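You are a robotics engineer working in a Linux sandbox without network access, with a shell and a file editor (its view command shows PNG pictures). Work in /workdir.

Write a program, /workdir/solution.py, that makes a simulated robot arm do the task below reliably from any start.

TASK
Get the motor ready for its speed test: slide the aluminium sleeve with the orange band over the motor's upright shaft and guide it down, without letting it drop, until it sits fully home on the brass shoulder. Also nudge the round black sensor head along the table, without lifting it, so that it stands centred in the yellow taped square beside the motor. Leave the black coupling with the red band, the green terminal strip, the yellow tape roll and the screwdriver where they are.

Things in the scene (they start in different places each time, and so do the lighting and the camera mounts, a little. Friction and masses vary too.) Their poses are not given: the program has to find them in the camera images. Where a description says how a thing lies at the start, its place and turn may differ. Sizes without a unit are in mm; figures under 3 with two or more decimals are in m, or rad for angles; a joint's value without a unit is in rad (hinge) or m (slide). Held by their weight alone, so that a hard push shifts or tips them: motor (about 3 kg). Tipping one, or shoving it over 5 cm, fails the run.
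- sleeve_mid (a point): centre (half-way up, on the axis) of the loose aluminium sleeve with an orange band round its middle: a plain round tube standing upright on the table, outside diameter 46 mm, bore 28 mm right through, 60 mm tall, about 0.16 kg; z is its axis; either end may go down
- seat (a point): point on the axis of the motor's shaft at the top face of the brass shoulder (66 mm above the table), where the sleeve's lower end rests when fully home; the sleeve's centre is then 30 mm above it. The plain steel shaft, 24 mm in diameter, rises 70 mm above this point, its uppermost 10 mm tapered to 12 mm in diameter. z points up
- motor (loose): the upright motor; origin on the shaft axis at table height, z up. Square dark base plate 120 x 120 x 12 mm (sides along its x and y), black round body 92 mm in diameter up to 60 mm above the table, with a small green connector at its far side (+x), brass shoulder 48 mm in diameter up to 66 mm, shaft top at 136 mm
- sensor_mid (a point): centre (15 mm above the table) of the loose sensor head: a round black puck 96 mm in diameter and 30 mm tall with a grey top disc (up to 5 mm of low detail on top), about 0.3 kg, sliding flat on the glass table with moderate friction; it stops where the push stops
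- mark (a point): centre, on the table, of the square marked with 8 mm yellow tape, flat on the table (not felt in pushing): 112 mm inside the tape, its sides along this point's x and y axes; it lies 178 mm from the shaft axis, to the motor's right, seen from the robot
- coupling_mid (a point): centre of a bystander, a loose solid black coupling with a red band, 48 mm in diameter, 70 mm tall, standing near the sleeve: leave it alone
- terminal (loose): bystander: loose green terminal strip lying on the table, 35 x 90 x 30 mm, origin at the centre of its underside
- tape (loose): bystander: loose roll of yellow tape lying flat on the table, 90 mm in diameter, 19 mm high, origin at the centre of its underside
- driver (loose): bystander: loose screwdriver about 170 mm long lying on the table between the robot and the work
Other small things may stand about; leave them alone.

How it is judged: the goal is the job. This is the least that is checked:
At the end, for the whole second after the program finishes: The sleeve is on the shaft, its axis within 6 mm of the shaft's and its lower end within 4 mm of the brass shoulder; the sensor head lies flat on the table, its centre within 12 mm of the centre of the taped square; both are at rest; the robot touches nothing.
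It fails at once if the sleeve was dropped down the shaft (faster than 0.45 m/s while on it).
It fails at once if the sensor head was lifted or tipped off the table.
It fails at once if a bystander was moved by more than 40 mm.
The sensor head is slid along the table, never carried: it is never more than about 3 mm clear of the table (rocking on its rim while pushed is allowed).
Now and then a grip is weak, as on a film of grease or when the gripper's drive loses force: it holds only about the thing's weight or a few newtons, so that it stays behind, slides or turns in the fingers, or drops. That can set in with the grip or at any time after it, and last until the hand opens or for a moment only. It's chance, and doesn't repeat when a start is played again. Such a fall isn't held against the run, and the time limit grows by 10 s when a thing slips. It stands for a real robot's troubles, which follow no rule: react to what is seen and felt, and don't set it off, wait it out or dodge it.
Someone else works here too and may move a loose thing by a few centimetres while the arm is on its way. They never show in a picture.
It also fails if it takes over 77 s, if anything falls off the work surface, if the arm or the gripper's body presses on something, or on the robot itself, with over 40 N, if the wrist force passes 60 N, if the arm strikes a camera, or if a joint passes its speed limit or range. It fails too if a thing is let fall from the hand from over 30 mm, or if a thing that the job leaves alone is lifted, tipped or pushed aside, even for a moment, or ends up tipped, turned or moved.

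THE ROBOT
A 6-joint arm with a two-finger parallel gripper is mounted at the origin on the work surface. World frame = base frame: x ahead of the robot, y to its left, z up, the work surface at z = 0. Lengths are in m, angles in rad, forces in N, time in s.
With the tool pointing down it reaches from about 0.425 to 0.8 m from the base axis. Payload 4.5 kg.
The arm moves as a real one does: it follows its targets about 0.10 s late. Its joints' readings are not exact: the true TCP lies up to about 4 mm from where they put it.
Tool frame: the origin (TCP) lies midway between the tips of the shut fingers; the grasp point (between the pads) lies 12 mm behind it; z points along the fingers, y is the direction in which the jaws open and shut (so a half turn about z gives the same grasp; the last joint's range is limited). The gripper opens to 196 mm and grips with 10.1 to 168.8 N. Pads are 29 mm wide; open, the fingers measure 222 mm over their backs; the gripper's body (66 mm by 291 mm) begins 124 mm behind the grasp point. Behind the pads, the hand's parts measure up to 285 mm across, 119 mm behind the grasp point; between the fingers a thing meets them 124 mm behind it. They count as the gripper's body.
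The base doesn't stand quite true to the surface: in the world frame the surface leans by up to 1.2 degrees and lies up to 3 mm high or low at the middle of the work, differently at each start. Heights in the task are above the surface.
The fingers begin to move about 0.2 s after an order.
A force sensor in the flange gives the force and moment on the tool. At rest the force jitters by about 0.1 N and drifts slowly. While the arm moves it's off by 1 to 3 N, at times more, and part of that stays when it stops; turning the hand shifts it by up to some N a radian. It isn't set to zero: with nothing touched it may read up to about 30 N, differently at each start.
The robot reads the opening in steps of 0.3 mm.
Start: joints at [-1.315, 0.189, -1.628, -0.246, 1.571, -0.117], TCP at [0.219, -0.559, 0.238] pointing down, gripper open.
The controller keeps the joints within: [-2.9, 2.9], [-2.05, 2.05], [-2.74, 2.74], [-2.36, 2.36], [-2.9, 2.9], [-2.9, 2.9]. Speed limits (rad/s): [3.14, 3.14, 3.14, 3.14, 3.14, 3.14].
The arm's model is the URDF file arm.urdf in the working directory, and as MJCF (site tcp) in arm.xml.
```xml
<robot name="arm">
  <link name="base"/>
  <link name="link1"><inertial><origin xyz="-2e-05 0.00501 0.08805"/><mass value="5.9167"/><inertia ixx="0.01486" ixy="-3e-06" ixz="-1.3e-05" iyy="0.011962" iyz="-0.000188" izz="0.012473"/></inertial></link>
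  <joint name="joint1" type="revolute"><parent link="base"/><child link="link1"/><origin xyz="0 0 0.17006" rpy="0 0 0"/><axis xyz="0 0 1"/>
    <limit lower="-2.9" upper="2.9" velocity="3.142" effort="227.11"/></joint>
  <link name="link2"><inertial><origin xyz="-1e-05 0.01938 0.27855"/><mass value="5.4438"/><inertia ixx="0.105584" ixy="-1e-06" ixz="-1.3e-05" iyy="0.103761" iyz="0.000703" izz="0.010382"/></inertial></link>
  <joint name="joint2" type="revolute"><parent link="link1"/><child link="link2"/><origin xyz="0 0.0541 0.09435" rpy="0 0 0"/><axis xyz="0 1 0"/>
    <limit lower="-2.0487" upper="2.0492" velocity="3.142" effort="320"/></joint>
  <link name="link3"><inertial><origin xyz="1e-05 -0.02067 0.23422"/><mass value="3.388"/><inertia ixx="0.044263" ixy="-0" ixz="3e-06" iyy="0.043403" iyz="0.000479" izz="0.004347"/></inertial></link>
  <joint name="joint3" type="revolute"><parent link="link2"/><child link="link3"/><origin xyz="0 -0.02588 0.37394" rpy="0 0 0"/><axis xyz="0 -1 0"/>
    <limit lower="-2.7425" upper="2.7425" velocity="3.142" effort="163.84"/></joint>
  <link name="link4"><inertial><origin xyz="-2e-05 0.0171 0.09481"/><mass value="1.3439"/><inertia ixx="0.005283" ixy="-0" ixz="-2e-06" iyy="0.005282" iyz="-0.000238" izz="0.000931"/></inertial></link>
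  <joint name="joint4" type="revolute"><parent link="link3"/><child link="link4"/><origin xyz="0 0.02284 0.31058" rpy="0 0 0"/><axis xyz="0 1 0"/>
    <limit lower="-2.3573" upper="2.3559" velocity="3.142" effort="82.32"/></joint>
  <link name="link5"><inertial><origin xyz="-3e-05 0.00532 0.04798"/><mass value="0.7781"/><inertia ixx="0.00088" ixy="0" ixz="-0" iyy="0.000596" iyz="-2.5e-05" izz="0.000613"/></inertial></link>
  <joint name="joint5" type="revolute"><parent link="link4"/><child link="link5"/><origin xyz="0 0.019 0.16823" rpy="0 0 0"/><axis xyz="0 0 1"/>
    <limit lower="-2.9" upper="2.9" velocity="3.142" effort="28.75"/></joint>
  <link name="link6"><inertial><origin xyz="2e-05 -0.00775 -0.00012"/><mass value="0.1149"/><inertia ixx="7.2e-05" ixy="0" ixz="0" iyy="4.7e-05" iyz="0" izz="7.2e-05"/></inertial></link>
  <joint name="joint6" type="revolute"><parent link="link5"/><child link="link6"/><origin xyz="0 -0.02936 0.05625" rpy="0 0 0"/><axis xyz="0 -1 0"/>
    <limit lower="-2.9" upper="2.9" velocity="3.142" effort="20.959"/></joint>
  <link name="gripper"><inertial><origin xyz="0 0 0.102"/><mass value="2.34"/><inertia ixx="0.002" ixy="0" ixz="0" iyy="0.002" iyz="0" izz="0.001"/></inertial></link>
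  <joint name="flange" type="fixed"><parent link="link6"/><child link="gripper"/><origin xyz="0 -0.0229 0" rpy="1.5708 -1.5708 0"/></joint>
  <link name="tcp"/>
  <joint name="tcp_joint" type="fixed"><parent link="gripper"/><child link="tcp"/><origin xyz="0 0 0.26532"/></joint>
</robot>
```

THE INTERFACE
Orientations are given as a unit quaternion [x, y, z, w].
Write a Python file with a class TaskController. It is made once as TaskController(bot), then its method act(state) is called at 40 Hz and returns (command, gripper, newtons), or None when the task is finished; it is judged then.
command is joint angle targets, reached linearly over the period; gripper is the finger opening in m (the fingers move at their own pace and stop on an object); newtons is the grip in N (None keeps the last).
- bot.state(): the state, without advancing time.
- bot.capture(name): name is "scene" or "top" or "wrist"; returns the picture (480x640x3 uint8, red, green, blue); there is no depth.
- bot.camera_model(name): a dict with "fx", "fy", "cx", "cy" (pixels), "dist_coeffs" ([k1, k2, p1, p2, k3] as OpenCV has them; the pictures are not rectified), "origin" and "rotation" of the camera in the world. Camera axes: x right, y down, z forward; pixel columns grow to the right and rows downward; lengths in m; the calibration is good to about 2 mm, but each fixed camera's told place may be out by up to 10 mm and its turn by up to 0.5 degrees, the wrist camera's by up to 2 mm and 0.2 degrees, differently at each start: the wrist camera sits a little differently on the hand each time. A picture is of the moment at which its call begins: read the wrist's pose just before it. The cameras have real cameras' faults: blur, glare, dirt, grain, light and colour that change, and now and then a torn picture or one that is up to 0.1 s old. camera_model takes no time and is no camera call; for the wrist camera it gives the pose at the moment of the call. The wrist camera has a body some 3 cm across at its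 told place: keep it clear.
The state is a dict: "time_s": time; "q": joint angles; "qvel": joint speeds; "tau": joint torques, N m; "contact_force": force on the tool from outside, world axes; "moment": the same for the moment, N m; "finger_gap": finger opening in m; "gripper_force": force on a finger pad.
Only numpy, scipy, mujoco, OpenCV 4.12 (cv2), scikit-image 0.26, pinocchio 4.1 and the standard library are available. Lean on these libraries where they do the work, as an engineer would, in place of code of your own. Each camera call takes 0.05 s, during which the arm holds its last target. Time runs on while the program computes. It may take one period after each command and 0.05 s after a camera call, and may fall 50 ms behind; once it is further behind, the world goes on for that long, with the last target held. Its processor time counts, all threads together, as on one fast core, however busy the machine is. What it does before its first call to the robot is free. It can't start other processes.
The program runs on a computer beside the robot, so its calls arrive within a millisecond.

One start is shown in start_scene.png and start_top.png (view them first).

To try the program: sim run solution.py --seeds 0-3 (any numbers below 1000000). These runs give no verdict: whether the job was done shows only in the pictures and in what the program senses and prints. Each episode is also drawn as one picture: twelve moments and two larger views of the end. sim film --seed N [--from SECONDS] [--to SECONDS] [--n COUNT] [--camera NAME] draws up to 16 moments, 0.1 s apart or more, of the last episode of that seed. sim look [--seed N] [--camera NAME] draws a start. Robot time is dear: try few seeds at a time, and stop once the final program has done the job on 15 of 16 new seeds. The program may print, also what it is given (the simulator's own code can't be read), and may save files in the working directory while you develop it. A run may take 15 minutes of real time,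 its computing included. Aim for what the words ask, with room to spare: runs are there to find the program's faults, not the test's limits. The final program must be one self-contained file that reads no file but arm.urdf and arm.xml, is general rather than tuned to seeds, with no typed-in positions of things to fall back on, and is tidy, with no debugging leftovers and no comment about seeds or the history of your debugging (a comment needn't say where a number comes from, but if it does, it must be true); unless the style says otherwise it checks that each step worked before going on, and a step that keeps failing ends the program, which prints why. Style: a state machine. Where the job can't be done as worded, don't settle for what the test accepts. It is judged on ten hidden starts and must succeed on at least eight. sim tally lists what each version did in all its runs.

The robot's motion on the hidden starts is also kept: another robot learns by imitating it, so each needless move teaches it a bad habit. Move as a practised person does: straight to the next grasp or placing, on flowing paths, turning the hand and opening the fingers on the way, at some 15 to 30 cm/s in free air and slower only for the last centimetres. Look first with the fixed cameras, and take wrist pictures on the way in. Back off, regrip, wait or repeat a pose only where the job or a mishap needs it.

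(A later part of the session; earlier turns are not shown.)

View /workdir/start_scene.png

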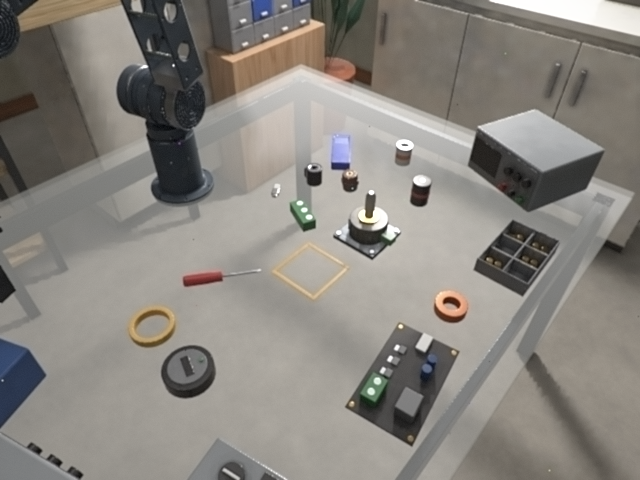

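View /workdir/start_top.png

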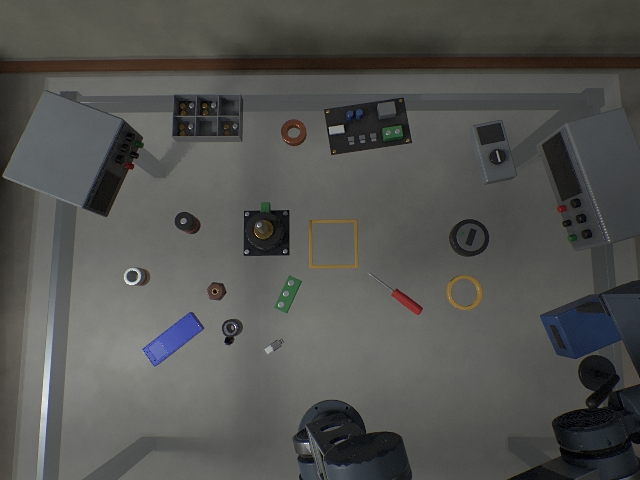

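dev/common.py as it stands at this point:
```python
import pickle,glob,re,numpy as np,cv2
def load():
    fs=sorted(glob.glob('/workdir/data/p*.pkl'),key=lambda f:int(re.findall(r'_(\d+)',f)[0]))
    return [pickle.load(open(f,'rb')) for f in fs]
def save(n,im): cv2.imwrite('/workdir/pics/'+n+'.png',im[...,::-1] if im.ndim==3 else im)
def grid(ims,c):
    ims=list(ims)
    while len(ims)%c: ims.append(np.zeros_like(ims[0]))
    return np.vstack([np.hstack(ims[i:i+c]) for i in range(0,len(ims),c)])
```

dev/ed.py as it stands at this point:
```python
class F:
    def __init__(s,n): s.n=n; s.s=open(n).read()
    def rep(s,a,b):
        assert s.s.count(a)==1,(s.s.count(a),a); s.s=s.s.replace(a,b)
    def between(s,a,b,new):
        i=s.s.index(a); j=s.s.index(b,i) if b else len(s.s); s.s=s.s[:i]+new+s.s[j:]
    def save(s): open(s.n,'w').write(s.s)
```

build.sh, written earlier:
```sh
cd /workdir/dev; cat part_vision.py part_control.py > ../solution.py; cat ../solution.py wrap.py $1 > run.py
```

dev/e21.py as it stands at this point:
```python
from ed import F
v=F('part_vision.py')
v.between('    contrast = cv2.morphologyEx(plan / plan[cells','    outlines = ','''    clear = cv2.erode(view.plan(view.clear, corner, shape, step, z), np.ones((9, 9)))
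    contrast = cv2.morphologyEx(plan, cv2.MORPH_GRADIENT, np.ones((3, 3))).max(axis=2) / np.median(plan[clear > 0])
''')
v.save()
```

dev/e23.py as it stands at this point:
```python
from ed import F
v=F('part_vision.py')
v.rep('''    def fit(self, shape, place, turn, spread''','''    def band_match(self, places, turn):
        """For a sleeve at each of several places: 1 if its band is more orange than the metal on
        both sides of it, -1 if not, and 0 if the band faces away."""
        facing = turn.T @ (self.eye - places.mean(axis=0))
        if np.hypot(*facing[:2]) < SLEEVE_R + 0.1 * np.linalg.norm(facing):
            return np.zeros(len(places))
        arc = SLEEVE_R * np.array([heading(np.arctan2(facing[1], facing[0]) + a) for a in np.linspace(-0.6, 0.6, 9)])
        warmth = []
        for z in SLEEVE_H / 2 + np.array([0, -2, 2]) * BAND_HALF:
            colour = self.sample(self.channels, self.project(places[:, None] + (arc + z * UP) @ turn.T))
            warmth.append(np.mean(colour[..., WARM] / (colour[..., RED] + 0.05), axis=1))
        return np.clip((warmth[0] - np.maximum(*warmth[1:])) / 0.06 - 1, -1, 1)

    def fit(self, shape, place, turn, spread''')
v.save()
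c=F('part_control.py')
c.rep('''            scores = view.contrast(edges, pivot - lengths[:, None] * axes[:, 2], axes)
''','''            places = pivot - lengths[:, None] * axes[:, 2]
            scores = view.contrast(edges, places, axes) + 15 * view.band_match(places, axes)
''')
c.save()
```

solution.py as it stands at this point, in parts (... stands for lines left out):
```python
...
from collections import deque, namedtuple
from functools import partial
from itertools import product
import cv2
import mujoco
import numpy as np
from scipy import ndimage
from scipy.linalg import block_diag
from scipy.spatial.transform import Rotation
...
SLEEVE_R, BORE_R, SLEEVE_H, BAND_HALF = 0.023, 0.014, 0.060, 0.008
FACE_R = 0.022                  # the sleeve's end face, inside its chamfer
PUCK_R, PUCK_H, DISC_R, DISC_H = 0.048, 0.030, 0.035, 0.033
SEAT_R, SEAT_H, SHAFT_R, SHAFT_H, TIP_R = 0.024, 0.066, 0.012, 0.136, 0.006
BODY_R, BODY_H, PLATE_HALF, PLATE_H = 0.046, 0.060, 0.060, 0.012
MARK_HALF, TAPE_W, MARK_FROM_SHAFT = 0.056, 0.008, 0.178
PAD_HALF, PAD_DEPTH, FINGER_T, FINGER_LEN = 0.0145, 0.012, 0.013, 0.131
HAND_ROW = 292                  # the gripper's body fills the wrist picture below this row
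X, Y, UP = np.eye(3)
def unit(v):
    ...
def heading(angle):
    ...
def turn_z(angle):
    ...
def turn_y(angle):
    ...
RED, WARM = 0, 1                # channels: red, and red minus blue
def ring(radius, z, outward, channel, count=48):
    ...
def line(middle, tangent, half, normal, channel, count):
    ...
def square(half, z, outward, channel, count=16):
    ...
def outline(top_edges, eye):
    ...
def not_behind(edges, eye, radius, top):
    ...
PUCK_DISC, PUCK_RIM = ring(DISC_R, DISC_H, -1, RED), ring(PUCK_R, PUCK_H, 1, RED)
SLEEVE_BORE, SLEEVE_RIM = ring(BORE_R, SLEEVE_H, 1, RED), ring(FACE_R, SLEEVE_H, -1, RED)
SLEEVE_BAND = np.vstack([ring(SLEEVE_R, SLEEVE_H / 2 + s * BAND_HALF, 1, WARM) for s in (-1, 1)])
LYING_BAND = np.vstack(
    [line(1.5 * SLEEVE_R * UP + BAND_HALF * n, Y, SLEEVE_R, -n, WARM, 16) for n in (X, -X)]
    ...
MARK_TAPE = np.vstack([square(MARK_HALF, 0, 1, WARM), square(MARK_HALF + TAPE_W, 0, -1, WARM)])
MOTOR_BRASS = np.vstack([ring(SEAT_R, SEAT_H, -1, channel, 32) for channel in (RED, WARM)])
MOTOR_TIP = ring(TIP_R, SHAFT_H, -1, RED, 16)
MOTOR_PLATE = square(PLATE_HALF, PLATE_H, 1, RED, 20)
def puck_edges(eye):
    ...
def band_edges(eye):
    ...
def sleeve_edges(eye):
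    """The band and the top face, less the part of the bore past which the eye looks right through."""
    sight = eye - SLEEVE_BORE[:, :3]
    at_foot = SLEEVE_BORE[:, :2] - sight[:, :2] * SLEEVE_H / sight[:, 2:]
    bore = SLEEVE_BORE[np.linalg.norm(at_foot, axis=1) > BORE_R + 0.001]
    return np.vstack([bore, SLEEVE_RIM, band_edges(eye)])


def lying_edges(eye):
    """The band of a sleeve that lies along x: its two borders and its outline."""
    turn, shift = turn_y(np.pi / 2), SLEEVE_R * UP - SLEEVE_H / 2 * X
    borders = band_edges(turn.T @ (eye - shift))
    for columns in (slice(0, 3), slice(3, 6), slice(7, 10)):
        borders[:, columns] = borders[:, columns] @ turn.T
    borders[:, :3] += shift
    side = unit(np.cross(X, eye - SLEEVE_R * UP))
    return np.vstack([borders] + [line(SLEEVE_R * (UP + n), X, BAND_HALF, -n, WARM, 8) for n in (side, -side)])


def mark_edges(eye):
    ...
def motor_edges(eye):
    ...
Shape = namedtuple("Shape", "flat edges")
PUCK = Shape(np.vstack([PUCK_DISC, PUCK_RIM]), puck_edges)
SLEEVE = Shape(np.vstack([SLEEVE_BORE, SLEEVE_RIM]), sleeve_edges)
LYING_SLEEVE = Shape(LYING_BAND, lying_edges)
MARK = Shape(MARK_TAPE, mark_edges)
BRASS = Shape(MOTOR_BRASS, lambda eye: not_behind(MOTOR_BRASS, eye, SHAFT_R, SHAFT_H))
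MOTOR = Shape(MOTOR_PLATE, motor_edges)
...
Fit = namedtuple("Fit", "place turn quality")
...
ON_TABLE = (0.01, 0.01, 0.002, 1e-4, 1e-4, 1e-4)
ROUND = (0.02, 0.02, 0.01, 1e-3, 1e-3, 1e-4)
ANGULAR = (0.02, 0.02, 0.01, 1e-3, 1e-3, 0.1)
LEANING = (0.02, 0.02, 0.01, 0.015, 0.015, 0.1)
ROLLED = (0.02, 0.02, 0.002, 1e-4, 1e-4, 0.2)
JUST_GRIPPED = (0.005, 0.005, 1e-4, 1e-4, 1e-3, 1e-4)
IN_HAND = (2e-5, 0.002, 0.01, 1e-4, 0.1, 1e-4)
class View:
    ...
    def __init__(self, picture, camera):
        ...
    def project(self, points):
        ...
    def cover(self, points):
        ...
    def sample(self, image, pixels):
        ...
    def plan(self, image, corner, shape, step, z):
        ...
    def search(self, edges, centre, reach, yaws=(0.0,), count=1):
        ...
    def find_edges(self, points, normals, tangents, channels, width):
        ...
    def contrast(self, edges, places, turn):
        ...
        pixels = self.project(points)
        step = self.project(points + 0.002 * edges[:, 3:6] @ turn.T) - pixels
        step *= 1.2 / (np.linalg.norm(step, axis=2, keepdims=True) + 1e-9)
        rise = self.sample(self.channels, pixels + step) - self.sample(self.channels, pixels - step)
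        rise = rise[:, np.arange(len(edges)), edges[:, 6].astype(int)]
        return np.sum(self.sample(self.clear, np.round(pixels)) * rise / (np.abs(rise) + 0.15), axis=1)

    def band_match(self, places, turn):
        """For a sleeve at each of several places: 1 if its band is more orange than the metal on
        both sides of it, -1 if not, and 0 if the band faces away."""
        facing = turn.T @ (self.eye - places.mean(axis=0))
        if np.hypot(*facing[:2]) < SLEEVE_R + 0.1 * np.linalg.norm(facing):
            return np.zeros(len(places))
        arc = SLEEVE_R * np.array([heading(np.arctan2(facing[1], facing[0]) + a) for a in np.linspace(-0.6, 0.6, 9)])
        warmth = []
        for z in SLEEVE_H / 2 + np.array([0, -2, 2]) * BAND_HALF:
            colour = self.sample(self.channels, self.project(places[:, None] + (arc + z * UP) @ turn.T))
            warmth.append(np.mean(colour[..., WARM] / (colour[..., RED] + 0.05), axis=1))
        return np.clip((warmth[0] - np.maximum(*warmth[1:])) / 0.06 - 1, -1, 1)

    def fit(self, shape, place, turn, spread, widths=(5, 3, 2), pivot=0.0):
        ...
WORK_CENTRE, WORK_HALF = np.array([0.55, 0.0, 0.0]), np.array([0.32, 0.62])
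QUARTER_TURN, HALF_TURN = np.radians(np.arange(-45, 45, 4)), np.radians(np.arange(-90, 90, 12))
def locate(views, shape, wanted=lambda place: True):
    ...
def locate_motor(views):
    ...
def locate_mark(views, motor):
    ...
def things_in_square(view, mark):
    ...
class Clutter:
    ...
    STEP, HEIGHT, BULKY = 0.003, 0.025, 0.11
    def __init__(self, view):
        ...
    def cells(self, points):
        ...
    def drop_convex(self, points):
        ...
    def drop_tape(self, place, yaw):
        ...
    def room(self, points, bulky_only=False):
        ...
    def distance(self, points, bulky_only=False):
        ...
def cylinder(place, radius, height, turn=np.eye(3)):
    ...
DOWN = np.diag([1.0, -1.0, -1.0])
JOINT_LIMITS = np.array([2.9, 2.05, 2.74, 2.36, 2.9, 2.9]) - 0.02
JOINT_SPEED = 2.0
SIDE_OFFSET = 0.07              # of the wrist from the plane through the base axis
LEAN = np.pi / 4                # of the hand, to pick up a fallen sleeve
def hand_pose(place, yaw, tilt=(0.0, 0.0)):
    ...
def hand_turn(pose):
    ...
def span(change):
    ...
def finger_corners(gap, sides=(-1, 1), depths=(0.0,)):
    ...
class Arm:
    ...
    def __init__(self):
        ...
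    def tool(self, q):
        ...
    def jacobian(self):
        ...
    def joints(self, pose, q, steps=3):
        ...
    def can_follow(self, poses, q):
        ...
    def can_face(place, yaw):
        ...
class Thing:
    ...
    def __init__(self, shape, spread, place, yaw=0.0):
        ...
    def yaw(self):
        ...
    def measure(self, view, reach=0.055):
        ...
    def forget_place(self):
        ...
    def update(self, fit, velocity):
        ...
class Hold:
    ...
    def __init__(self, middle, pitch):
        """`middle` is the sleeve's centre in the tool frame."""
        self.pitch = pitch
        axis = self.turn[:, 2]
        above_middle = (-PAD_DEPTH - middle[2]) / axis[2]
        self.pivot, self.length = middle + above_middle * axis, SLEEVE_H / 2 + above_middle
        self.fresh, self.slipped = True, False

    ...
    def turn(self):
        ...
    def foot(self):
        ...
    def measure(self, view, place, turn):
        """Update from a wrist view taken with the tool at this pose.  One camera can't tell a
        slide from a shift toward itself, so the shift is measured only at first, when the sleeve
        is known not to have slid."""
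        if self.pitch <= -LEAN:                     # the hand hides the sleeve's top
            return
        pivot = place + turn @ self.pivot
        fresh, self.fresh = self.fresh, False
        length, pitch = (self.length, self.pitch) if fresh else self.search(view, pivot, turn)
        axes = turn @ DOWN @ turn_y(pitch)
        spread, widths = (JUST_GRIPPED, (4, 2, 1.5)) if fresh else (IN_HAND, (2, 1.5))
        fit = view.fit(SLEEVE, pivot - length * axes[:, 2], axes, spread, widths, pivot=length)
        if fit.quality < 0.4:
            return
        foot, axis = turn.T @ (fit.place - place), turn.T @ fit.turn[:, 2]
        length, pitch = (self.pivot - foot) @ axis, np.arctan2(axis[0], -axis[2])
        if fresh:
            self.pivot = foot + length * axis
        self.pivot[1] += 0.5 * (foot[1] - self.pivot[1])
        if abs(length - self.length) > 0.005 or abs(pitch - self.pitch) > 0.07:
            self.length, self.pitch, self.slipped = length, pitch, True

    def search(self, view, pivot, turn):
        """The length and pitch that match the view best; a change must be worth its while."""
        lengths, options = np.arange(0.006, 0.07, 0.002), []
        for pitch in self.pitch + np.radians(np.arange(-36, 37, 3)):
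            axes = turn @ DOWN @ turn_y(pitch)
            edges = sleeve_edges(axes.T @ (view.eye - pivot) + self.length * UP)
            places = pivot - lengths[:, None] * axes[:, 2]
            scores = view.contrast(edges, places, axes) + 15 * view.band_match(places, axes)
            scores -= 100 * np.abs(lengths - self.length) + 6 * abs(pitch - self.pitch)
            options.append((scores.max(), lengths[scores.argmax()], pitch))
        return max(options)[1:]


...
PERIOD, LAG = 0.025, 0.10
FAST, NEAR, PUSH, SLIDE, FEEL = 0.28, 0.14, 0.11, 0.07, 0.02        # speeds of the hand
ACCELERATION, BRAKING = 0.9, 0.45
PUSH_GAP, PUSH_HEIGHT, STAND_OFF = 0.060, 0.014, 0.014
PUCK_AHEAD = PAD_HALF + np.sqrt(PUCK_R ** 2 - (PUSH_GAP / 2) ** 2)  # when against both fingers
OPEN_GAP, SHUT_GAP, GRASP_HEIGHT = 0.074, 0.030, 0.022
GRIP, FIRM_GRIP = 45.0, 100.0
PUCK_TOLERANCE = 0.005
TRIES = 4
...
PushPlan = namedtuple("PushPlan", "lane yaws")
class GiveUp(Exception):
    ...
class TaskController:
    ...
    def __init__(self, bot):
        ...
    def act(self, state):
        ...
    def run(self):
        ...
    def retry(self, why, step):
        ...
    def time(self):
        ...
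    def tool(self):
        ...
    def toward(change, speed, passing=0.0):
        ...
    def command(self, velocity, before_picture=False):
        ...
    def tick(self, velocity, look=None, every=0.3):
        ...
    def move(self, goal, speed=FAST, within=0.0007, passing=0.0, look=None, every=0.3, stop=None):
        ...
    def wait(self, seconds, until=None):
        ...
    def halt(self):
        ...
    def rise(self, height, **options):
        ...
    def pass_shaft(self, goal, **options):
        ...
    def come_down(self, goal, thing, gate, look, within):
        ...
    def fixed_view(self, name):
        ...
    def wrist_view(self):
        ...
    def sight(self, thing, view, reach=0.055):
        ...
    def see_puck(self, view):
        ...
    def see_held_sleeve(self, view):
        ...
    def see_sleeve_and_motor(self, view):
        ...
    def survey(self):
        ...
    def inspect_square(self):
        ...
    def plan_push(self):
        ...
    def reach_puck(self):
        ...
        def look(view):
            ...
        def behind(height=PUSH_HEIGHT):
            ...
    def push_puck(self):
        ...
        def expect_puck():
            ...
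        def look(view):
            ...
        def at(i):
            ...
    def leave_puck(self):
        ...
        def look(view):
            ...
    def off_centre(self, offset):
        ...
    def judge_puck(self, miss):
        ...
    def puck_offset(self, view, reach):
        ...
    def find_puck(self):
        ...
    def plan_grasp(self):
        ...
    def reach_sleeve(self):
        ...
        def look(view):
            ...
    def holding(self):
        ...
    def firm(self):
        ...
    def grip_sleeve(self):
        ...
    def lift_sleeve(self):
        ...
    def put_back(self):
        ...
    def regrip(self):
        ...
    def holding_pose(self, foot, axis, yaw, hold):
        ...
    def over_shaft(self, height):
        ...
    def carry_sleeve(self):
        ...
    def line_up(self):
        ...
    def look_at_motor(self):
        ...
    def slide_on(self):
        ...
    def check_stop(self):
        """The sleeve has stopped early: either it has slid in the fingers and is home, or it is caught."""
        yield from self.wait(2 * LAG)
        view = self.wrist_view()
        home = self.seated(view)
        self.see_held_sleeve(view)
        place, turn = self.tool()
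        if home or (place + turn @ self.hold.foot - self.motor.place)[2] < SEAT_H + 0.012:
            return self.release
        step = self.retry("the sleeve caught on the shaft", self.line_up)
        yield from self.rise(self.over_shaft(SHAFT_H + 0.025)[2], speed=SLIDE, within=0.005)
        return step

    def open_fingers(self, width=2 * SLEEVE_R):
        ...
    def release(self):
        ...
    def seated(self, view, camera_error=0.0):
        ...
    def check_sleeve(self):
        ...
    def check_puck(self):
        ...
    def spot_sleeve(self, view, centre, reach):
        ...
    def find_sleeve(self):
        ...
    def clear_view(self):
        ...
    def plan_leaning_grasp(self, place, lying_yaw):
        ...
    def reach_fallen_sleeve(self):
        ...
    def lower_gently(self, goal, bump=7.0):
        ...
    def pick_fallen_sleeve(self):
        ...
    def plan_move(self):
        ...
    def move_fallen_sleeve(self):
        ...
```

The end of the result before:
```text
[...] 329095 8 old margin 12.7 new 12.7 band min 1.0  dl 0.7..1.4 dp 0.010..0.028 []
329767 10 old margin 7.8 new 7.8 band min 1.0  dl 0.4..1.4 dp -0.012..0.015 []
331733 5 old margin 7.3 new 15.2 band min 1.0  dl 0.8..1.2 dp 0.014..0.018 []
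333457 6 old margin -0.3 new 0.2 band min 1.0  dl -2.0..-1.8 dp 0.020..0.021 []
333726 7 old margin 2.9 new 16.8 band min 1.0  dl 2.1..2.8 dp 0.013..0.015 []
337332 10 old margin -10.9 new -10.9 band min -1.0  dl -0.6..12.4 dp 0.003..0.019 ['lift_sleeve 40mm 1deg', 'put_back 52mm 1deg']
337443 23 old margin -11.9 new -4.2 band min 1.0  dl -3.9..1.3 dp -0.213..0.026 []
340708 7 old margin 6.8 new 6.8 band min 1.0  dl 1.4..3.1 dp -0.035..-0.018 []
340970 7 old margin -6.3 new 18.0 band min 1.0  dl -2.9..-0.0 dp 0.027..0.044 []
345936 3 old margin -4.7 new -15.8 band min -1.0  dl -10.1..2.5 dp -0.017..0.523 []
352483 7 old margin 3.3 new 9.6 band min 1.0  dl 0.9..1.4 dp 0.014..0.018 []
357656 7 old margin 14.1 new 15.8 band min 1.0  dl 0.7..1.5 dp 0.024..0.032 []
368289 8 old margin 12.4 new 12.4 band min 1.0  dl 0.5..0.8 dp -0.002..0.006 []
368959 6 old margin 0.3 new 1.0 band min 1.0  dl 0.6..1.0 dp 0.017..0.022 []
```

```bash
cd /workdir && cat > dev/t16.py <<'E'
import sys,os,glob,time; os.chdir('/workdir'); sys.path.insert(0,'/workdir')
from solution import *
from common import *
arm=Arm()
def surface(eye):
    face=[ring(r,SLEEVE_H,1,RED,32) for r in np.linspace(BORE_R-.001,SLEEVE_R,7)]
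    wall=np.vstack([ring(SLEEVE_R,z,1,RED,32) for z in np.linspace(.006,SLEEVE_H,14)])
    return np.vstack(face+[wall[np.sum((eye-wall[:,:3])*wall[:,3:6],axis=1)>0]])[:,:3]
def look(v,pix):
    c=v.channels[150:330,220:420]; d=cv2.GaussianBlur(c,(0,0),1.0)-cv2.GaussianBlur(c,(0,0),2.5)
    s=v.sample(d,pix-[220,150])[0]; s=s-s.mean(0); return (s/np.linalg.norm(s,axis=0))
for f in sorted(glob.glob('data/r*.pkl')):
    log,ev,pics=pickle.load(open(f,'rb')); ref=None; o=[]; sh=''
    for e in ev:
        if e[1]<0: last=e[2]
        if e[2]!='held': continue
        _,st,m,im=pics[e[1]]; v=View(im,m); v.clear[HAND_ROW:]=0; pl,R=arm.tool(st['q'])
        if last=='grip_sleeve':
            P=pl+R@e[3][0]; T=R@e[3][1]; pix=v.project(P+surface(T.T@(v.eye-P))@T.T); pix=pix[pix[:,1]<HAND_ROW-4]
            ref=look(v,pix); o.append('|'); sh=' '.join('%.2f'%(ref*look(v,pix+[0,d])).sum(0).mean() for d in(1,2,3)); continue
        if ref is not None: o.append('%.0f/%.0f'%tuple(100*(ref*look(v,pix)).sum(0)))
    if o: print(f[6:12],'shift',sh,' '.join(o[:14]))
E
python dev/t16.py
```

```text
298017 shift 0.82 0.35 -0.13 | 97/100 96/100 96/100 96/100 96/100 89/97 88/99 90/98 90/98
312447 shift 0.81 0.33 -0.20 | 50/59 50/58 49/59 51/59 49/59 45/58 46/56 44/55
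316665 shift 0.82 0.35 -0.15 | 99/100 99/100 99/100 99/100 97/100 95/98 96/97 96/98 96/98
317046 shift 0.83 0.38 -0.09 | 100/100 100/100 99/100 96/99 93/97 93/98 93/97 -41/-50
320571 shift 0.85 0.49 0.10 | 99/99 98/97 94/92 94/95 87/86 72/92 55/89 44/86
322288 shift 0.82 0.40 -0.06 | 100/100 100/100 98/100 85/96 86/96 88/94 86/95
322629 shift 0.85 0.47 0.03 | 70/87 70/87 68/85 72/88 60/87 58/85 64/84 64/85
324124 shift 0.83 0.40 -0.10 | 100/100 100/100 99/100 93/99 92/98 95/98 94/98 94/98
325899 shift 0.83 0.39 -0.12 | 88/93 87/92 87/92 82/93 77/89 77/89 78/90
325986 shift 0.81 0.33 -0.18 | 100/100 100/100 98/100 91/98 95/98 93/98 93/98
327132 shift 0.82 0.37 -0.08 | 73/85 74/86 73/86 68/85 62/84 58/83 54/79
327314 shift 0.81 0.36 -0.17 | 99/100 -53/-50 -56/-51 -51/-52 -49/-51 -50/-52 -48/-50
329095 shift 0.83 0.41 -0.05 | 99/100 99/100 97/99 96/99 83/98 77/97 80/96 79/96
329767 shift 0.82 0.39 -0.09 | 99/100 99/100 99/100 98/100 98/100 97/100 92/99 92/98 93/98 93/97
331733 shift 0.79 0.34 -0.15 | 99/100 92/99 90/98 89/98 88/98
333457 shift 0.81 0.32 -0.16 | 92/95 93/95 92/95 83/94 86/94 78/90
333726 shift 0.79 0.33 -0.18 | 99/100 98/100 95/99 94/99 89/99 91/98 90/98
337332 shift 0.84 0.43 -0.03 | 59/69 -31/-45 | 99/99 99/99 98/99 90/99 78/97 77/97 82/96 82/96
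337443 shift 0.81 0.39 -0.05 | 99/100 99/100 | 99/100 99/99 | 99/100 99/99 | 99/100 99/99 95/99 91/97
340708 shift 0.91 0.67 0.38 | 65/71 66/72 66/72 64/70 62/65 66/69 66/58
340970 shift 0.77 0.28 -0.19 | 99/98 99/98 | 99/99 99/98 | 99/99 99/98 | 99/98
345936 shift 0.90 0.79 0.71 | 90/89 87/89 -5/6 | 100/99 98/95 68/89 29/76 39/69 41/73 38/71 39/72
352483 shift 0.82 0.39 -0.11 | 100/100 99/100 96/99 94/98 84/96 88/96 87/96
357656 shift 0.81 0.33 -0.23 | 100/100 100/100 99/100 95/100 91/95 93/98 93/98
368289 shift 0.81 0.34 -0.16 | 100/100 100/100 100/100 97/99 94/97 94/98 93/99 94/99
368959 shift 0.80 0.34 -0.15 | 90/95 90/95 83/94 78/86 79/92 80/90
```

```bash
cd /workdir && cat > dev/e24.py <<'E'
from ed import F
v=F('part_vision.py')
v.rep('''def lying_edges(eye):''','''def sleeve_surface(eye):
    """Points all over the top face and the side that faces the eye."""
    face = np.vstack([ring(radius, SLEEVE_H, 1, RED, 32) for radius in np.linspace(BORE_R, SLEEVE_R, 7)])
    wall = np.vstack([ring(SLEEVE_R, z, 1, RED, 32) for z in np.linspace(0.1, 1, 14) * SLEEVE_H])
    return np.vstack([face, wall[np.sum((eye - wall[:, :3]) * wall[:, 3:6], axis=1) > 0]])[:, :3]


def lying_edges(eye):''')
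v.rep('''    def band_match(self''','''    def pattern(self, pixels):
        """The picture's fine detail at these pixels, as a unit vector that ignores the light's level."""
        detail = cv2.GaussianBlur(self.channels, (0, 0), 1.0) - cv2.GaussianBlur(self.channels, (0, 0), 2.5)
        values = self.sample(detail, pixels)[0]
        return unit(np.concatenate([unit(channel - channel.mean()) for channel in values.T]))

    def band_match(self''')
v.save()
c=F('part_control.py')
c.rep('''        self.fresh, self.slipped = True, False
''','''        self.slipped = False
        self.pixels = self.pattern = None           # where and how the sleeve shows in the wrist picture
''')
c.between('''        fresh, self.fresh = self.fresh, False''','''    def search(self, view, pivot, turn)''','''        fresh, changed = self.pattern is None, False
        if not fresh:
            pattern = view.pattern(self.pixels)
            changed = pattern @ self.pattern < 0.75
            self.pattern = unit(2 * self.pattern + pattern)
        length, pitch = self.search(view, pivot, turn) if changed else (self.length, self.pitch)
        axes = turn @ DOWN @ turn_y(pitch)
        spread, widths = (JUST_GRIPPED, (4, 2, 1.5)) if fresh else (IN_HAND, (2, 1.5))
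        fit = view.fit(SLEEVE, pivot - length * axes[:, 2], axes, spread, widths, pivot=length)
        if fit.quality > 0.4:
            foot, axis = turn.T @ (fit.place - place), turn.T @ fit.turn[:, 2]
            length, pitch = (self.pivot - foot) @ axis, np.arctan2(axis[0], -axis[2])
            if fresh:
                self.pivot = foot + length * axis
            self.pivot[1] += 0.5 * (foot[1] - self.pivot[1])
            if changed and (abs(length - self.length) > 0.005 or abs(pitch - self.pitch) > 0.07):
                self.length, self.pitch, self.slipped = length, pitch, True
        if fresh or (changed and fit.quality > 0.4):
            self.remember(view, place + turn @ self.foot, turn @ self.turn)

    def remember(self, view, foot, axes):
        """Note how the sleeve looks; it goes on looking so for as long as it doesn't slip."""
        pixels = view.project(foot + sleeve_surface(axes.T @ (view.eye - foot)) @ axes.T)
        self.pixels = pixels[pixels[:, 1] < HAND_ROW - 4]
        self.pattern = view.pattern(self.pixels)

''')
c.rep('''            scores -= 100 * np.abs(lengths - self.length) + 6 * abs(pitch - self.pitch)
''','''            scores -= np.minimum(600 * np.abs(lengths - self.length) + 40 * abs(pitch - self.pitch), 8)
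''')
c.rep('''        step = self.retry("the sleeve caught on the shaft", self.line_up)
        yield from self.rise(self.over_shaft(SHAFT_H + 0.025)[2], speed=SLIDE, within=0.005)
        return step
''','''        why = "the sleeve caught on the shaft"
        step = self.retry(why, self.take_back if self.failures.get(why) == 1 else self.line_up)
        yield from self.rise(self.over_shaft(SHAFT_H + 0.025)[2], speed=SLIDE, within=0.005)
        return step

    def take_back(self):
        """A sleeve that catches twice may not sit in the fingers as thought: return it for a new grip."""
        yield from self.move(self.picked_at + hand_pose(0.15 * UP, 0), within=0.001)
        return self.put_back
''')
c.save()
E
cd dev && python e24.py && sh build.sh && cd .. && awk 'length>120' solution.py; cat > dev/t17.py <<'E'
import sys,os,glob,time; os.chdir('/workdir'); sys.path.insert(0,'/workdir')
from solution import *
from common import *
arm=Arm(); T=[]
for f in sorted(glob.glob('data/r*.pkl')):
    log,ev,pics=pickle.load(open(f,'rb')); h=None; o=[]
    for e in ev:
        if e[1]<0: last=e[2]
        if e[2]!='held': continue
        _,st,m,im=pics[e[1]]; v=View(im,m); v.clear[HAND_ROW:]=0; pl,R=arm.tool(st['q'])
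        if last=='grip_sleeve':
            ax=e[3][1][:,2]; h=Hold(e[3][0]+SLEEVE_H/2*ax,np.arctan2(ax[0],-ax[2])); o.append('|')
        if h is None: continue
        if h.pattern is not None: o.append('%.0f'%(100*v.pattern(h.pixels)@h.pattern))
        h.slipped=False; t=time.process_time(); h.measure(v,pl,R); T.append(time.process_time()-t)
        if h.slipped: o.append('<%s %.0fmm %.0fdeg>'%(last,h.length*1e3,np.degrees(h.pitch)))
    if o: print(f[6:12],' '.join(o))
print(np.percentile(T,[50,90,100]))
E
OMP_NUM_THREADS=1 OPENBLAS_NUM_THREADS=1 python dev/t17.py; cat dev/inj.py
```

```text
298017 | 98 99 99 100 100 96 98 98 99
312447 | 54 77 89 95 96 94 95 97
316665 | 100 100 100 100 99 98 97 99 99
317046 | 100 100 99 98 97 98 98 -46 <check_stop 57mm 1deg>
320571 | 99 98 95 97 91 85 82 81
322288 | 100 100 99 94 95 94 97
322629 | 78 90 94 97 93 95 94 98
324124 | 100 100 100 97 98 98 99 99
325899 | 90 95 97 97 95 96 98
325986 | 100 100 99 96 98 98 99
327132 | 79 91 95 95 91 92 92
327314 | 100 -51 <carry_sleeve 59mm 2deg> 99 95 95 96 96
329095 | 100 100 99 99 93 91 95 97
329767 | 100 100 100 100 99 99 97 97 98 98
331733 | 99 97 96 97 98
333457 | 93 97 98 93 96 93
333726 | 99 99 97 98 97 98 98
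337332 | 65 <lift_sleeve 40mm 1deg> 5 <put_back 52mm 1deg> | 99 99 99 96 92 95 96 98
337443 | 99 99 | 99 99 | 100 99 | 99 99 97 96 95 94 96 91 97 99 94 98 99 94 98 99 94
340708 | 64 99 97 96 92 93 86
340970 | 99 99 | 99 99 | 99 99 | 99
345936 | 88 93 4 |
352483 | 100 100 98 98 93 97 96
357656 | 100 100 100 98 95 98 98
368289 | 100 100 100 99 97 98 99 99
368959 | 92 96 95 89 95 96
[0.00435252 0.00614114 0.02137018]


_Logged = TaskController
class TaskController(_Logged):
    t0=None
    def act(s,st):
        r=super().act(st)
        if s.t0 is None and s.name==PHASE: s.t0=st['time_s']
        if r and s.t0 is not None and DELAY<=st['time_s']-s.t0<DELAY+DUR: r=(r[0],GAP,r[2])
        return r
```

```bash
cd /workdir && sim run solution.py --seeds 310 | grep -v drawn; sim run solution.py --seeds 312 | grep -v drawn; cat > dev/inj3.py <<'E'
_C=_Base.carry_sleeve
def carry_sleeve(s):
    if not s.failures: s.hold.pivot[0]+=0.016
    return (yield from _C(s))
_Base.carry_sleeve=carry_sleeve
E
sh dev/build.sh inj3.py; sim run dev/run.py --seeds 311; sh dev/build.sh
```

```text
seed 310: ran (16.49 s, 0.42 s of it while the program computed)
  peaks (forces smoothed over 0.04 s; joint_speed as a share of its limit): {'wrist_N': 6.16, 'joint_speed': 0.33}
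  printed:
    Done: the sleeve is home and the sensor head is in its square.
1 run
seed 312: ran (16.35 s, 0.42 s of it while the program computed)
  peaks (forces smoothed over 0.04 s; joint_speed as a share of its limit): {'wrist_N': 8.07, 'joint_speed': 0.51}; upsets: ['sleeve was moved 31 mm at 8.0 s']
  printed:
    Done: the sleeve is home and the sensor head is in its square.
1 run
seed 311: ran (23.07 s, 0.42 s of it while the program computed)
  peaks (forces smoothed over 0.04 s; joint_speed as a share of its limit): {'wrist_N': 19.43, 'joint_speed': 0.36}
  printed:
    11.5 s: the sleeve caught on the shaft; going to line_up
    12.7 s: the sleeve caught on the shaft; going to take_back
    Done: the sleeve is home and the sensor head is in its square.
    key 345876 reach_puck@0.0 push_puck@3.1 leave_puck@5.5 reach_sleeve@5.9 grip_sleeve@8.9 lift_sleeve@9.1 carry_sleeve@9.5 line_up@10.5 slide_on@11.0 check_stop@11.3 line_up@11.9 slide_on@12.2 check_stop@12.5 take_back@13.1 put_back@14.4 regrip@16.1 grip_sleeve@16.6 lift_sleeve@17.0 carry_sleeve@17.5 line_up@18.4 slide_on@18.8 release@20.6 check_sleeve@21.5 check_puck@21.6 end@21.8
seed 311 drawn, picture: /workdir/pics/film_122_311.png
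1 run
```

```bash
cd /workdir && md5sum solution.py; sim run solution.py --seeds 400-407 2>&1 | grep -v "printed:\|drawn"; sim run solution.py --seeds 408-415 2>&1 | grep -v "printed:\|drawn"
python -c "
import cv2,numpy as np,glob
for n,r in enumerate([range(400,408),range(408,416)]):
    ims=[]
    for s in r:
        im=cv2.imread(glob.glob(f'pics/film_*_{s}.png')[0])
        a=cv2.resize(im[0:225,0:300][40:200,60:260],(375,300),interpolation=cv2.INTER_CUBIC)
        b=cv2.resize(im[450:675,900:1200][40:200,60:260],(375,300),interpolation=cv2.INTER_CUBIC)
        w=np.vstack([im[775:975,200:400],np.zeros((100,200,3),np.uint8)])
        t=np.hstack([a,b,w]); cv2.putText(t,str(s),(760,260),0,1,(0,255,255),2); ims.append(t)
    cv2.imwrite(f'pics/m{n}.png',np.vstack([np.hstack(ims[i:i+2]) for i in range(0,8,2)]))
"
```

View /workdir/pics/m0.png

View /workdir/pics/m1.png

```text
d8a1f85d5d70d0dc6ec21b18e843619f  solution.py
seed 400: ran (15.8 s, 0.45 s of it while the program computed)
  peaks (forces smoothed over 0.04 s; joint_speed as a share of its limit): {'wrist_N': 7.3, 'joint_speed': 0.45}
    Done: the sleeve is home and the sensor head is in its square.
seed 401: ran (16.59 s, 0.42 s of it while the program computed)
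  peaks (forces smoothed over 0.04 s; joint_speed as a share of its limit): {'wrist_N': 5.92, 'joint_speed': 0.41}; upsets: ['sleeve was moved 19 mm at 8.3 s']
    Done: the sleeve is home and the sensor head is in its square.
seed 402: ran (12.77 s, 0.45 s of it while the program computed)
  peaks (forces smoothed over 0.04 s; joint_speed as a share of its limit): {'wrist_N': 10.49, 'joint_speed': 0.39}; upsets: ['sleeve was moved 20 mm at 4.1 s']
    Something lies in the square: the sensor head stays where it is.
    Giving up in check_puck: the sleeve is home, but the sensor head can't be centred without moving the thing that lies in the square
seed 403: ran (17.14 s, 0.44 s of it while the program computed)
  peaks (forces smoothed over 0.04 s; joint_speed as a share of its limit): {'wrist_N': 8.12, 'joint_speed': 0.5}; upsets: ['sleeve was moved 28 mm at 8.7 s']
    Done: the sleeve is home and the sensor head is in its square.
seed 404: ran (17.63 s, 0.43 s of it while the program computed)
  peaks (forces smoothed over 0.04 s; joint_speed as a share of its limit): {'wrist_N': 9.64, 'joint_speed': 0.55}; upsets: ['sleeve was moved 27 mm at 9.2 s']
    Done: the sleeve is home and the sensor head is in its square.
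seed 405: ran (15.38 s, 0.41 s of it while the program computed)
  peaks (forces smoothed over 0.04 s; joint_speed as a share of its limit): {'wrist_N': 15.44, 'joint_speed': 0.39}
    Done: the sleeve is home and the sensor head is in its square.
seed 406: ran (16.76 s, 0.36 s of it while the program computed)
  peaks (forces smoothed over 0.04 s; joint_speed as a share of its limit): {'wrist_N': 5.15, 'joint_speed': 0.42}
    Done: the sleeve is home and the sensor head is in its square.
seed 407: ran (16.48 s, 0.41 s of it while the program computed)
  peaks (forces smoothed over 0.04 s; joint_speed as a share of its limit): {'wrist_N': 10.31, 'joint_speed': 0.52}
    Done: the sleeve is home and the sensor head is in its square.
8 run
seed 408: ran (16.33 s, 0.43 s of it while the program computed)
  peaks (forces smoothed over 0.04 s; joint_speed as a share of its limit): {'wrist_N': 8.18, 'joint_speed': 0.53}; upsets: ['sleeve was moved 26 mm at 8.0 s']
    Done: the sleeve is home and the sensor head is in its square.
seed 409: ran (16.99 s, 0.44 s of it while the program computed)
  peaks (forces smoothed over 0.04 s; joint_speed as a share of its limit): {'wrist_N': 8.56, 'joint_speed': 0.56}
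    Done: the sleeve is home and the sensor head is in its square.
seed 410: ran (17.26 s, 0.43 s of it while the program computed)
  peaks (forces smoothed over 0.04 s; joint_speed as a share of its limit): {'wrist_N': 7.14, 'joint_speed': 0.5}
    Done: the sleeve is home and the sensor head is in its square.
seed 411: ran (16.7 s, 0.45 s of it while the program computed)
  peaks (forces smoothed over 0.04 s; joint_speed as a share of its limit): {'wrist_N': 6.19, 'joint_speed': 0.48}; upsets: ['sleeve was moved 29 mm at 8.1 s']
    Done: the sleeve is home and the sensor head is in its square.
seed 412: ran (17.06 s, 0.41 s of it while the program computed)
  peaks (forces smoothed over 0.04 s; joint_speed as a share of its limit): {'wrist_N': 18.21, 'joint_speed': 0.51}
    Done: the sleeve is home and the sensor head is in its square.
seed 413: ran (15.54 s, 0.39 s of it while the program computed)
  peaks (forces smoothed over 0.04 s; joint_speed as a share of its limit): {'wrist_N': 12.16, 'joint_speed': 0.5}; upsets: ['sleeve was moved 29 mm at 7.4 s']
    Done: the sleeve is home and the sensor head is in its square.
seed 414: ran (16.05 s, 0.42 s of it while the program computed)
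  peaks (forces smoothed over 0.04 s; joint_speed as a share of its limit): {'wrist_N': 6.39, 'joint_speed': 0.43}
    Done: the sleeve is home and the sensor head is in its square.
seed 415: ran (16.96 s, 0.43 s of it while the program computed)
  peaks (forces smoothed over 0.04 s; joint_speed as a share of its limit): {'wrist_N': 12.12, 'joint_speed': 0.51}
    Done: the sleeve is home and the sensor head is in its square.
8 run
```

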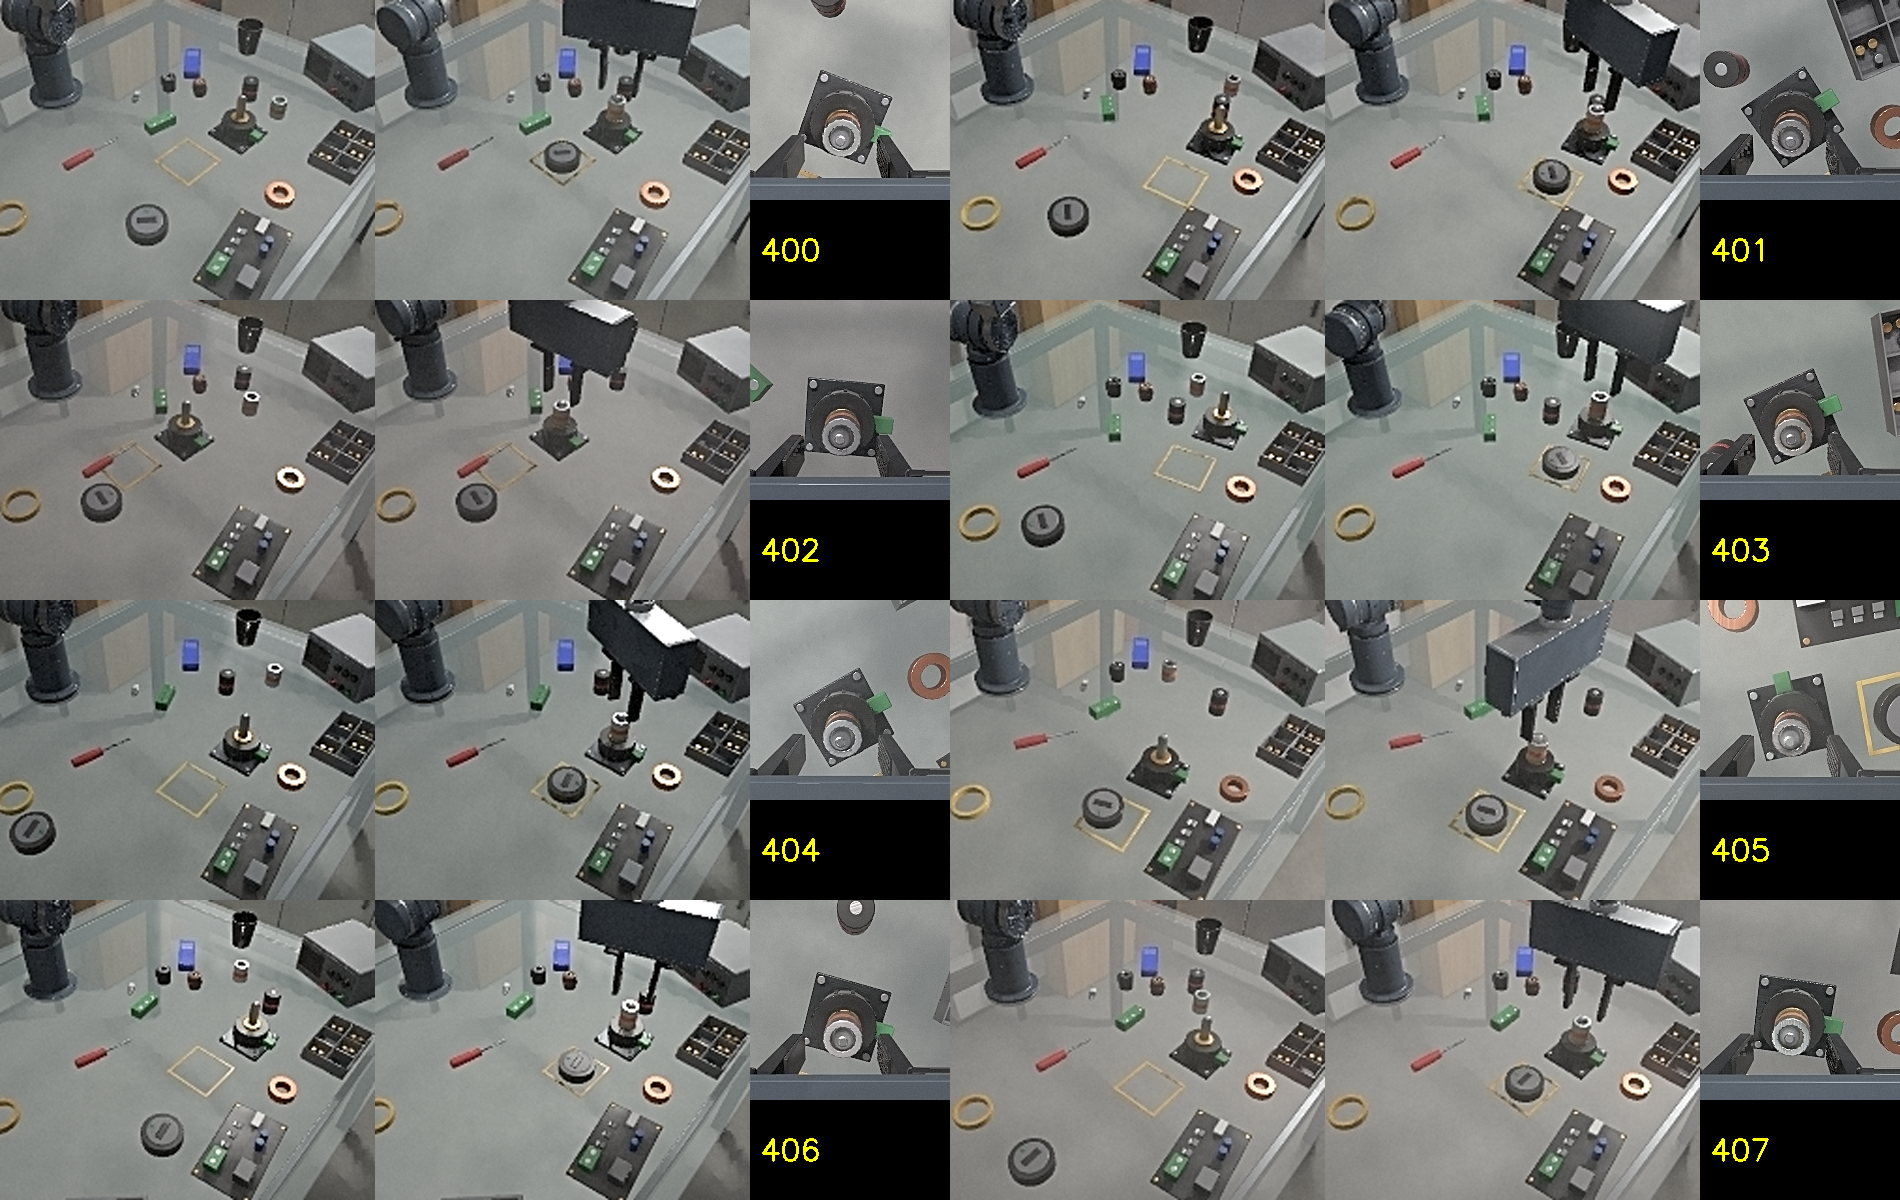

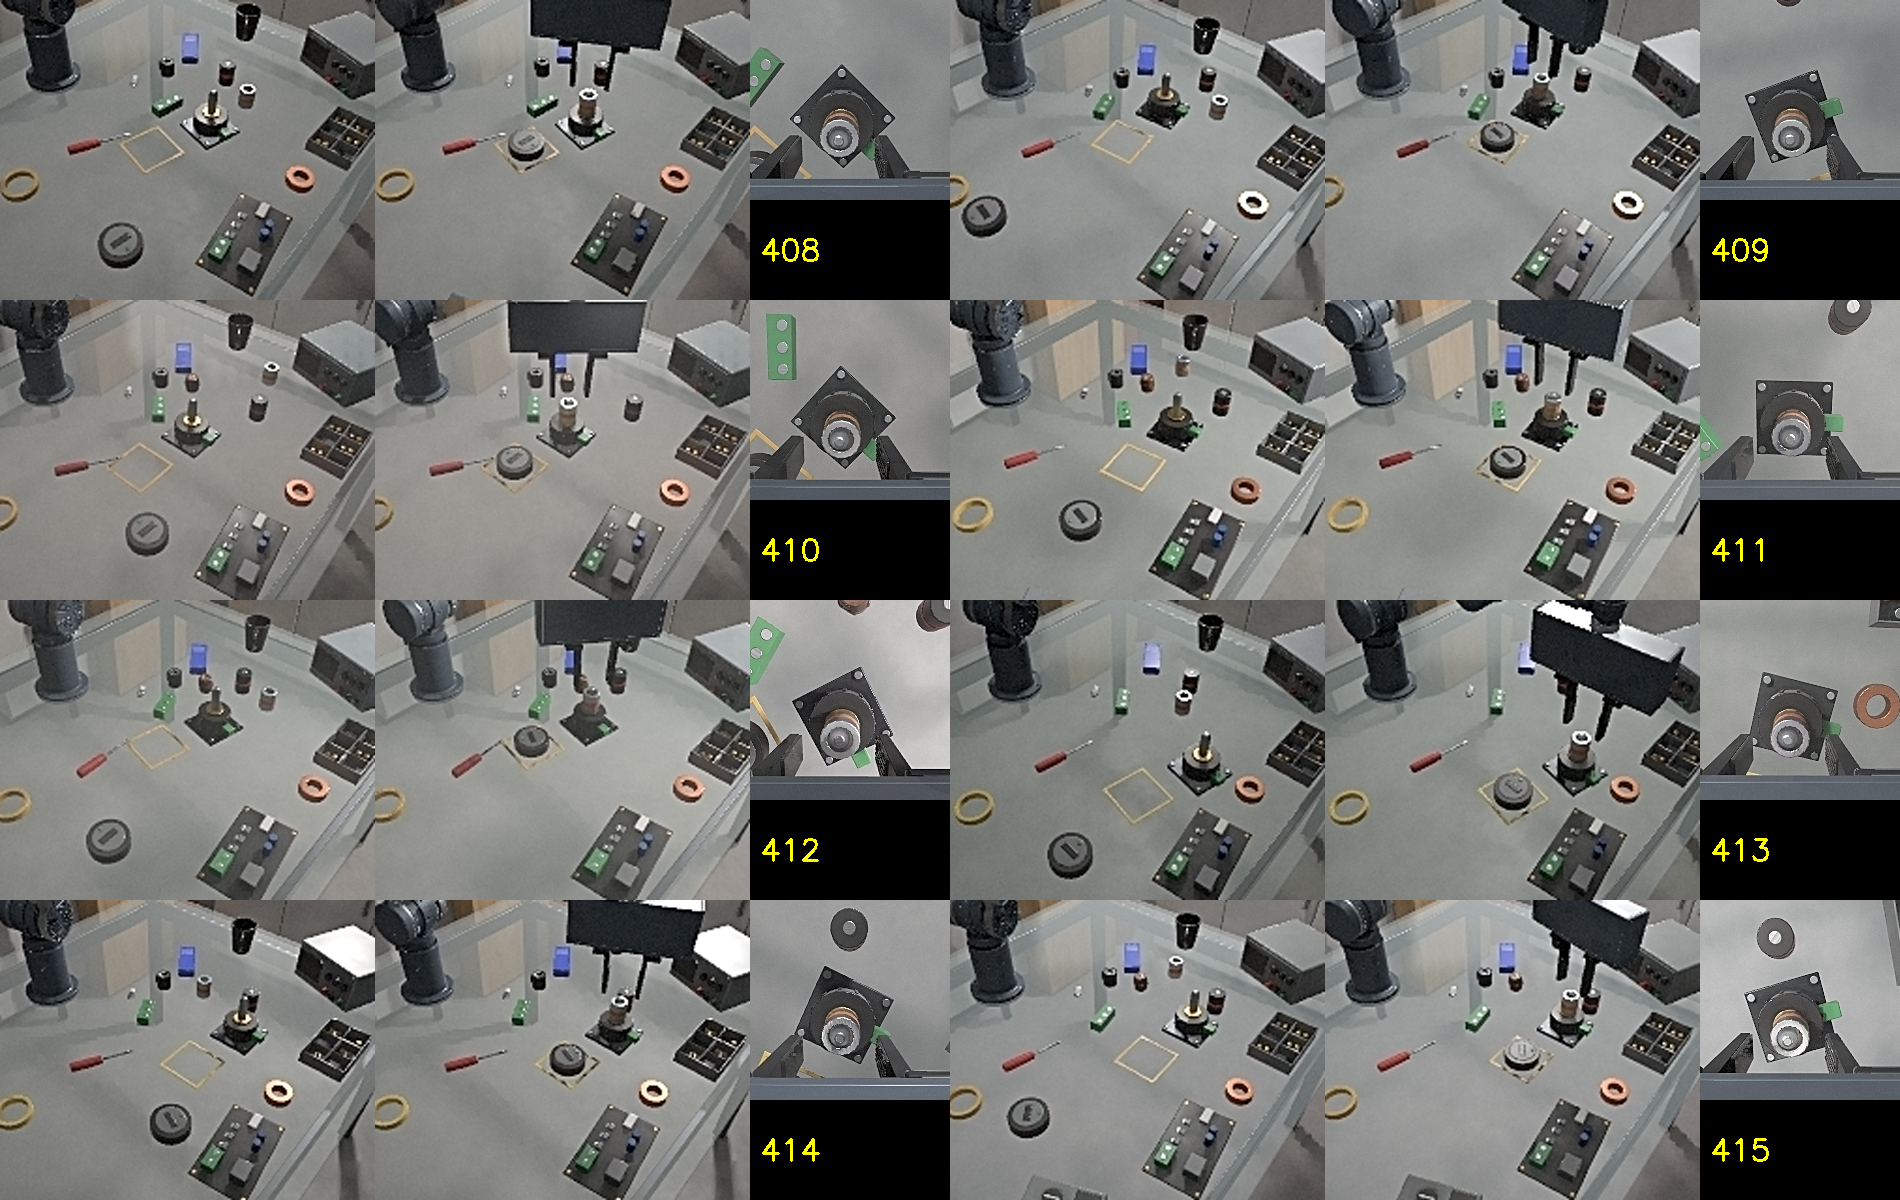

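```bash
cd /workdir && sim film --seed 402 --from 2.6 --to 2.8 --n 2 --camera wrist; sim tally | tail -15; md5sum solution.py; f=$(ls -t pics/part_*402.png | head -1); cp $f pics/a.png
```

View /workdir/pics/a.png

```text
picture: /workdir/pics/part_3_402.png
versions 1-16: 77 runs
version 17, dev/run.py: 1 runs, on seeds 18; peak wrist force 21 N, highest fall 1 mm, largest shift of a thing to be left alone 0 mm
version 18, dev/run.py: 1 runs, on seeds 16; peak wrist force 8 N, highest fall 3 mm, largest shift of a thing to be left alone 0 mm
version 19, dev/run.py: 1 runs, on seeds 17; peak wrist force 16 N, highest fall 99 mm, largest shift of a thing to be left alone 0 mm
version 20, dev/run.py: 1 runs, on seeds 19; peak wrist force 12 N, highest fall 0 mm, largest shift of a thing to be left alone 0 mm
version 21, dev/run.py: 1 runs, on seeds 28; peak wrist force 13 N, highest fall 0 mm, largest shift of a thing to be left alone 4 mm
version 22, solution.py: 16 runs, on seeds 200-215; peak wrist force 10 N, highest fall 0 mm, largest shift of a thing to be left alone 29 mm
version 23, dev/run.py: 1 runs, on seeds 214; peak wrist force 14 N, highest fall 0 mm, largest shift of a thing to be left alone 0 mm
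version 24, dev/run.py: 1 runs, on seeds 111; peak wrist force 7 N, highest fall 0 mm, largest shift of a thing to be left alone 0 mm
version 25, dev/run.py: 3 runs, on seeds 28,310,312; peak wrist force 16 N, highest fall 0 mm, largest shift of a thing to be left alone 0 mm
version 26, solution.py: 16 runs, on seeds 300-315; peak wrist force 16 N, highest fall 0 mm, largest shift of a thing to be left alone 0 mm
version 27, solution.py as it stands: 18 runs, on seeds 310,312,400-415; peak wrist force 18 N, highest fall 0 mm, largest shift of a thing to be left alone 0 mm
version 28, dev/run.py: 1 runs, on seeds 311; peak wrist force 19 N, highest fall 0 mm, largest shift of a thing to be left alone 0 mm
d8a1f85d5d70d0dc6ec21b18e843619f  solution.py
```

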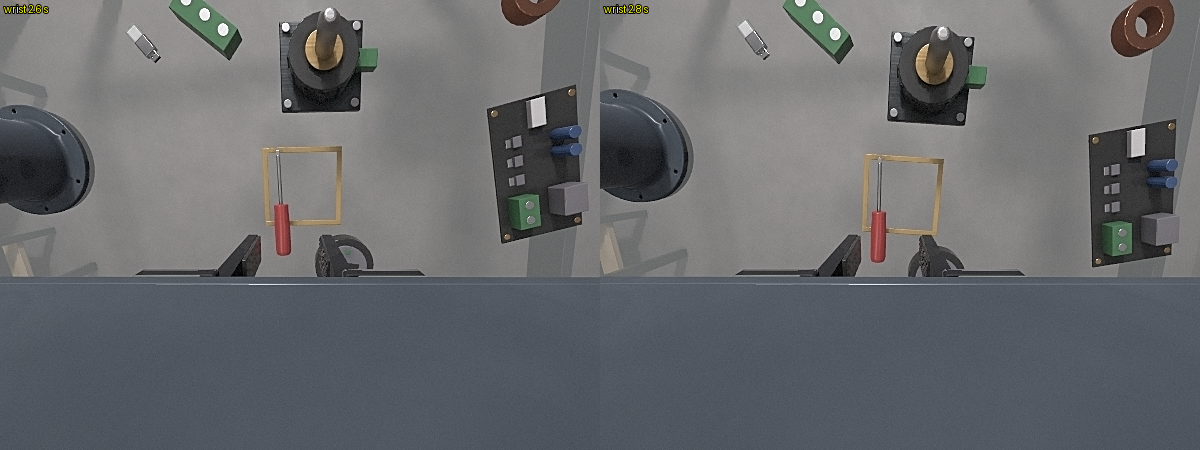

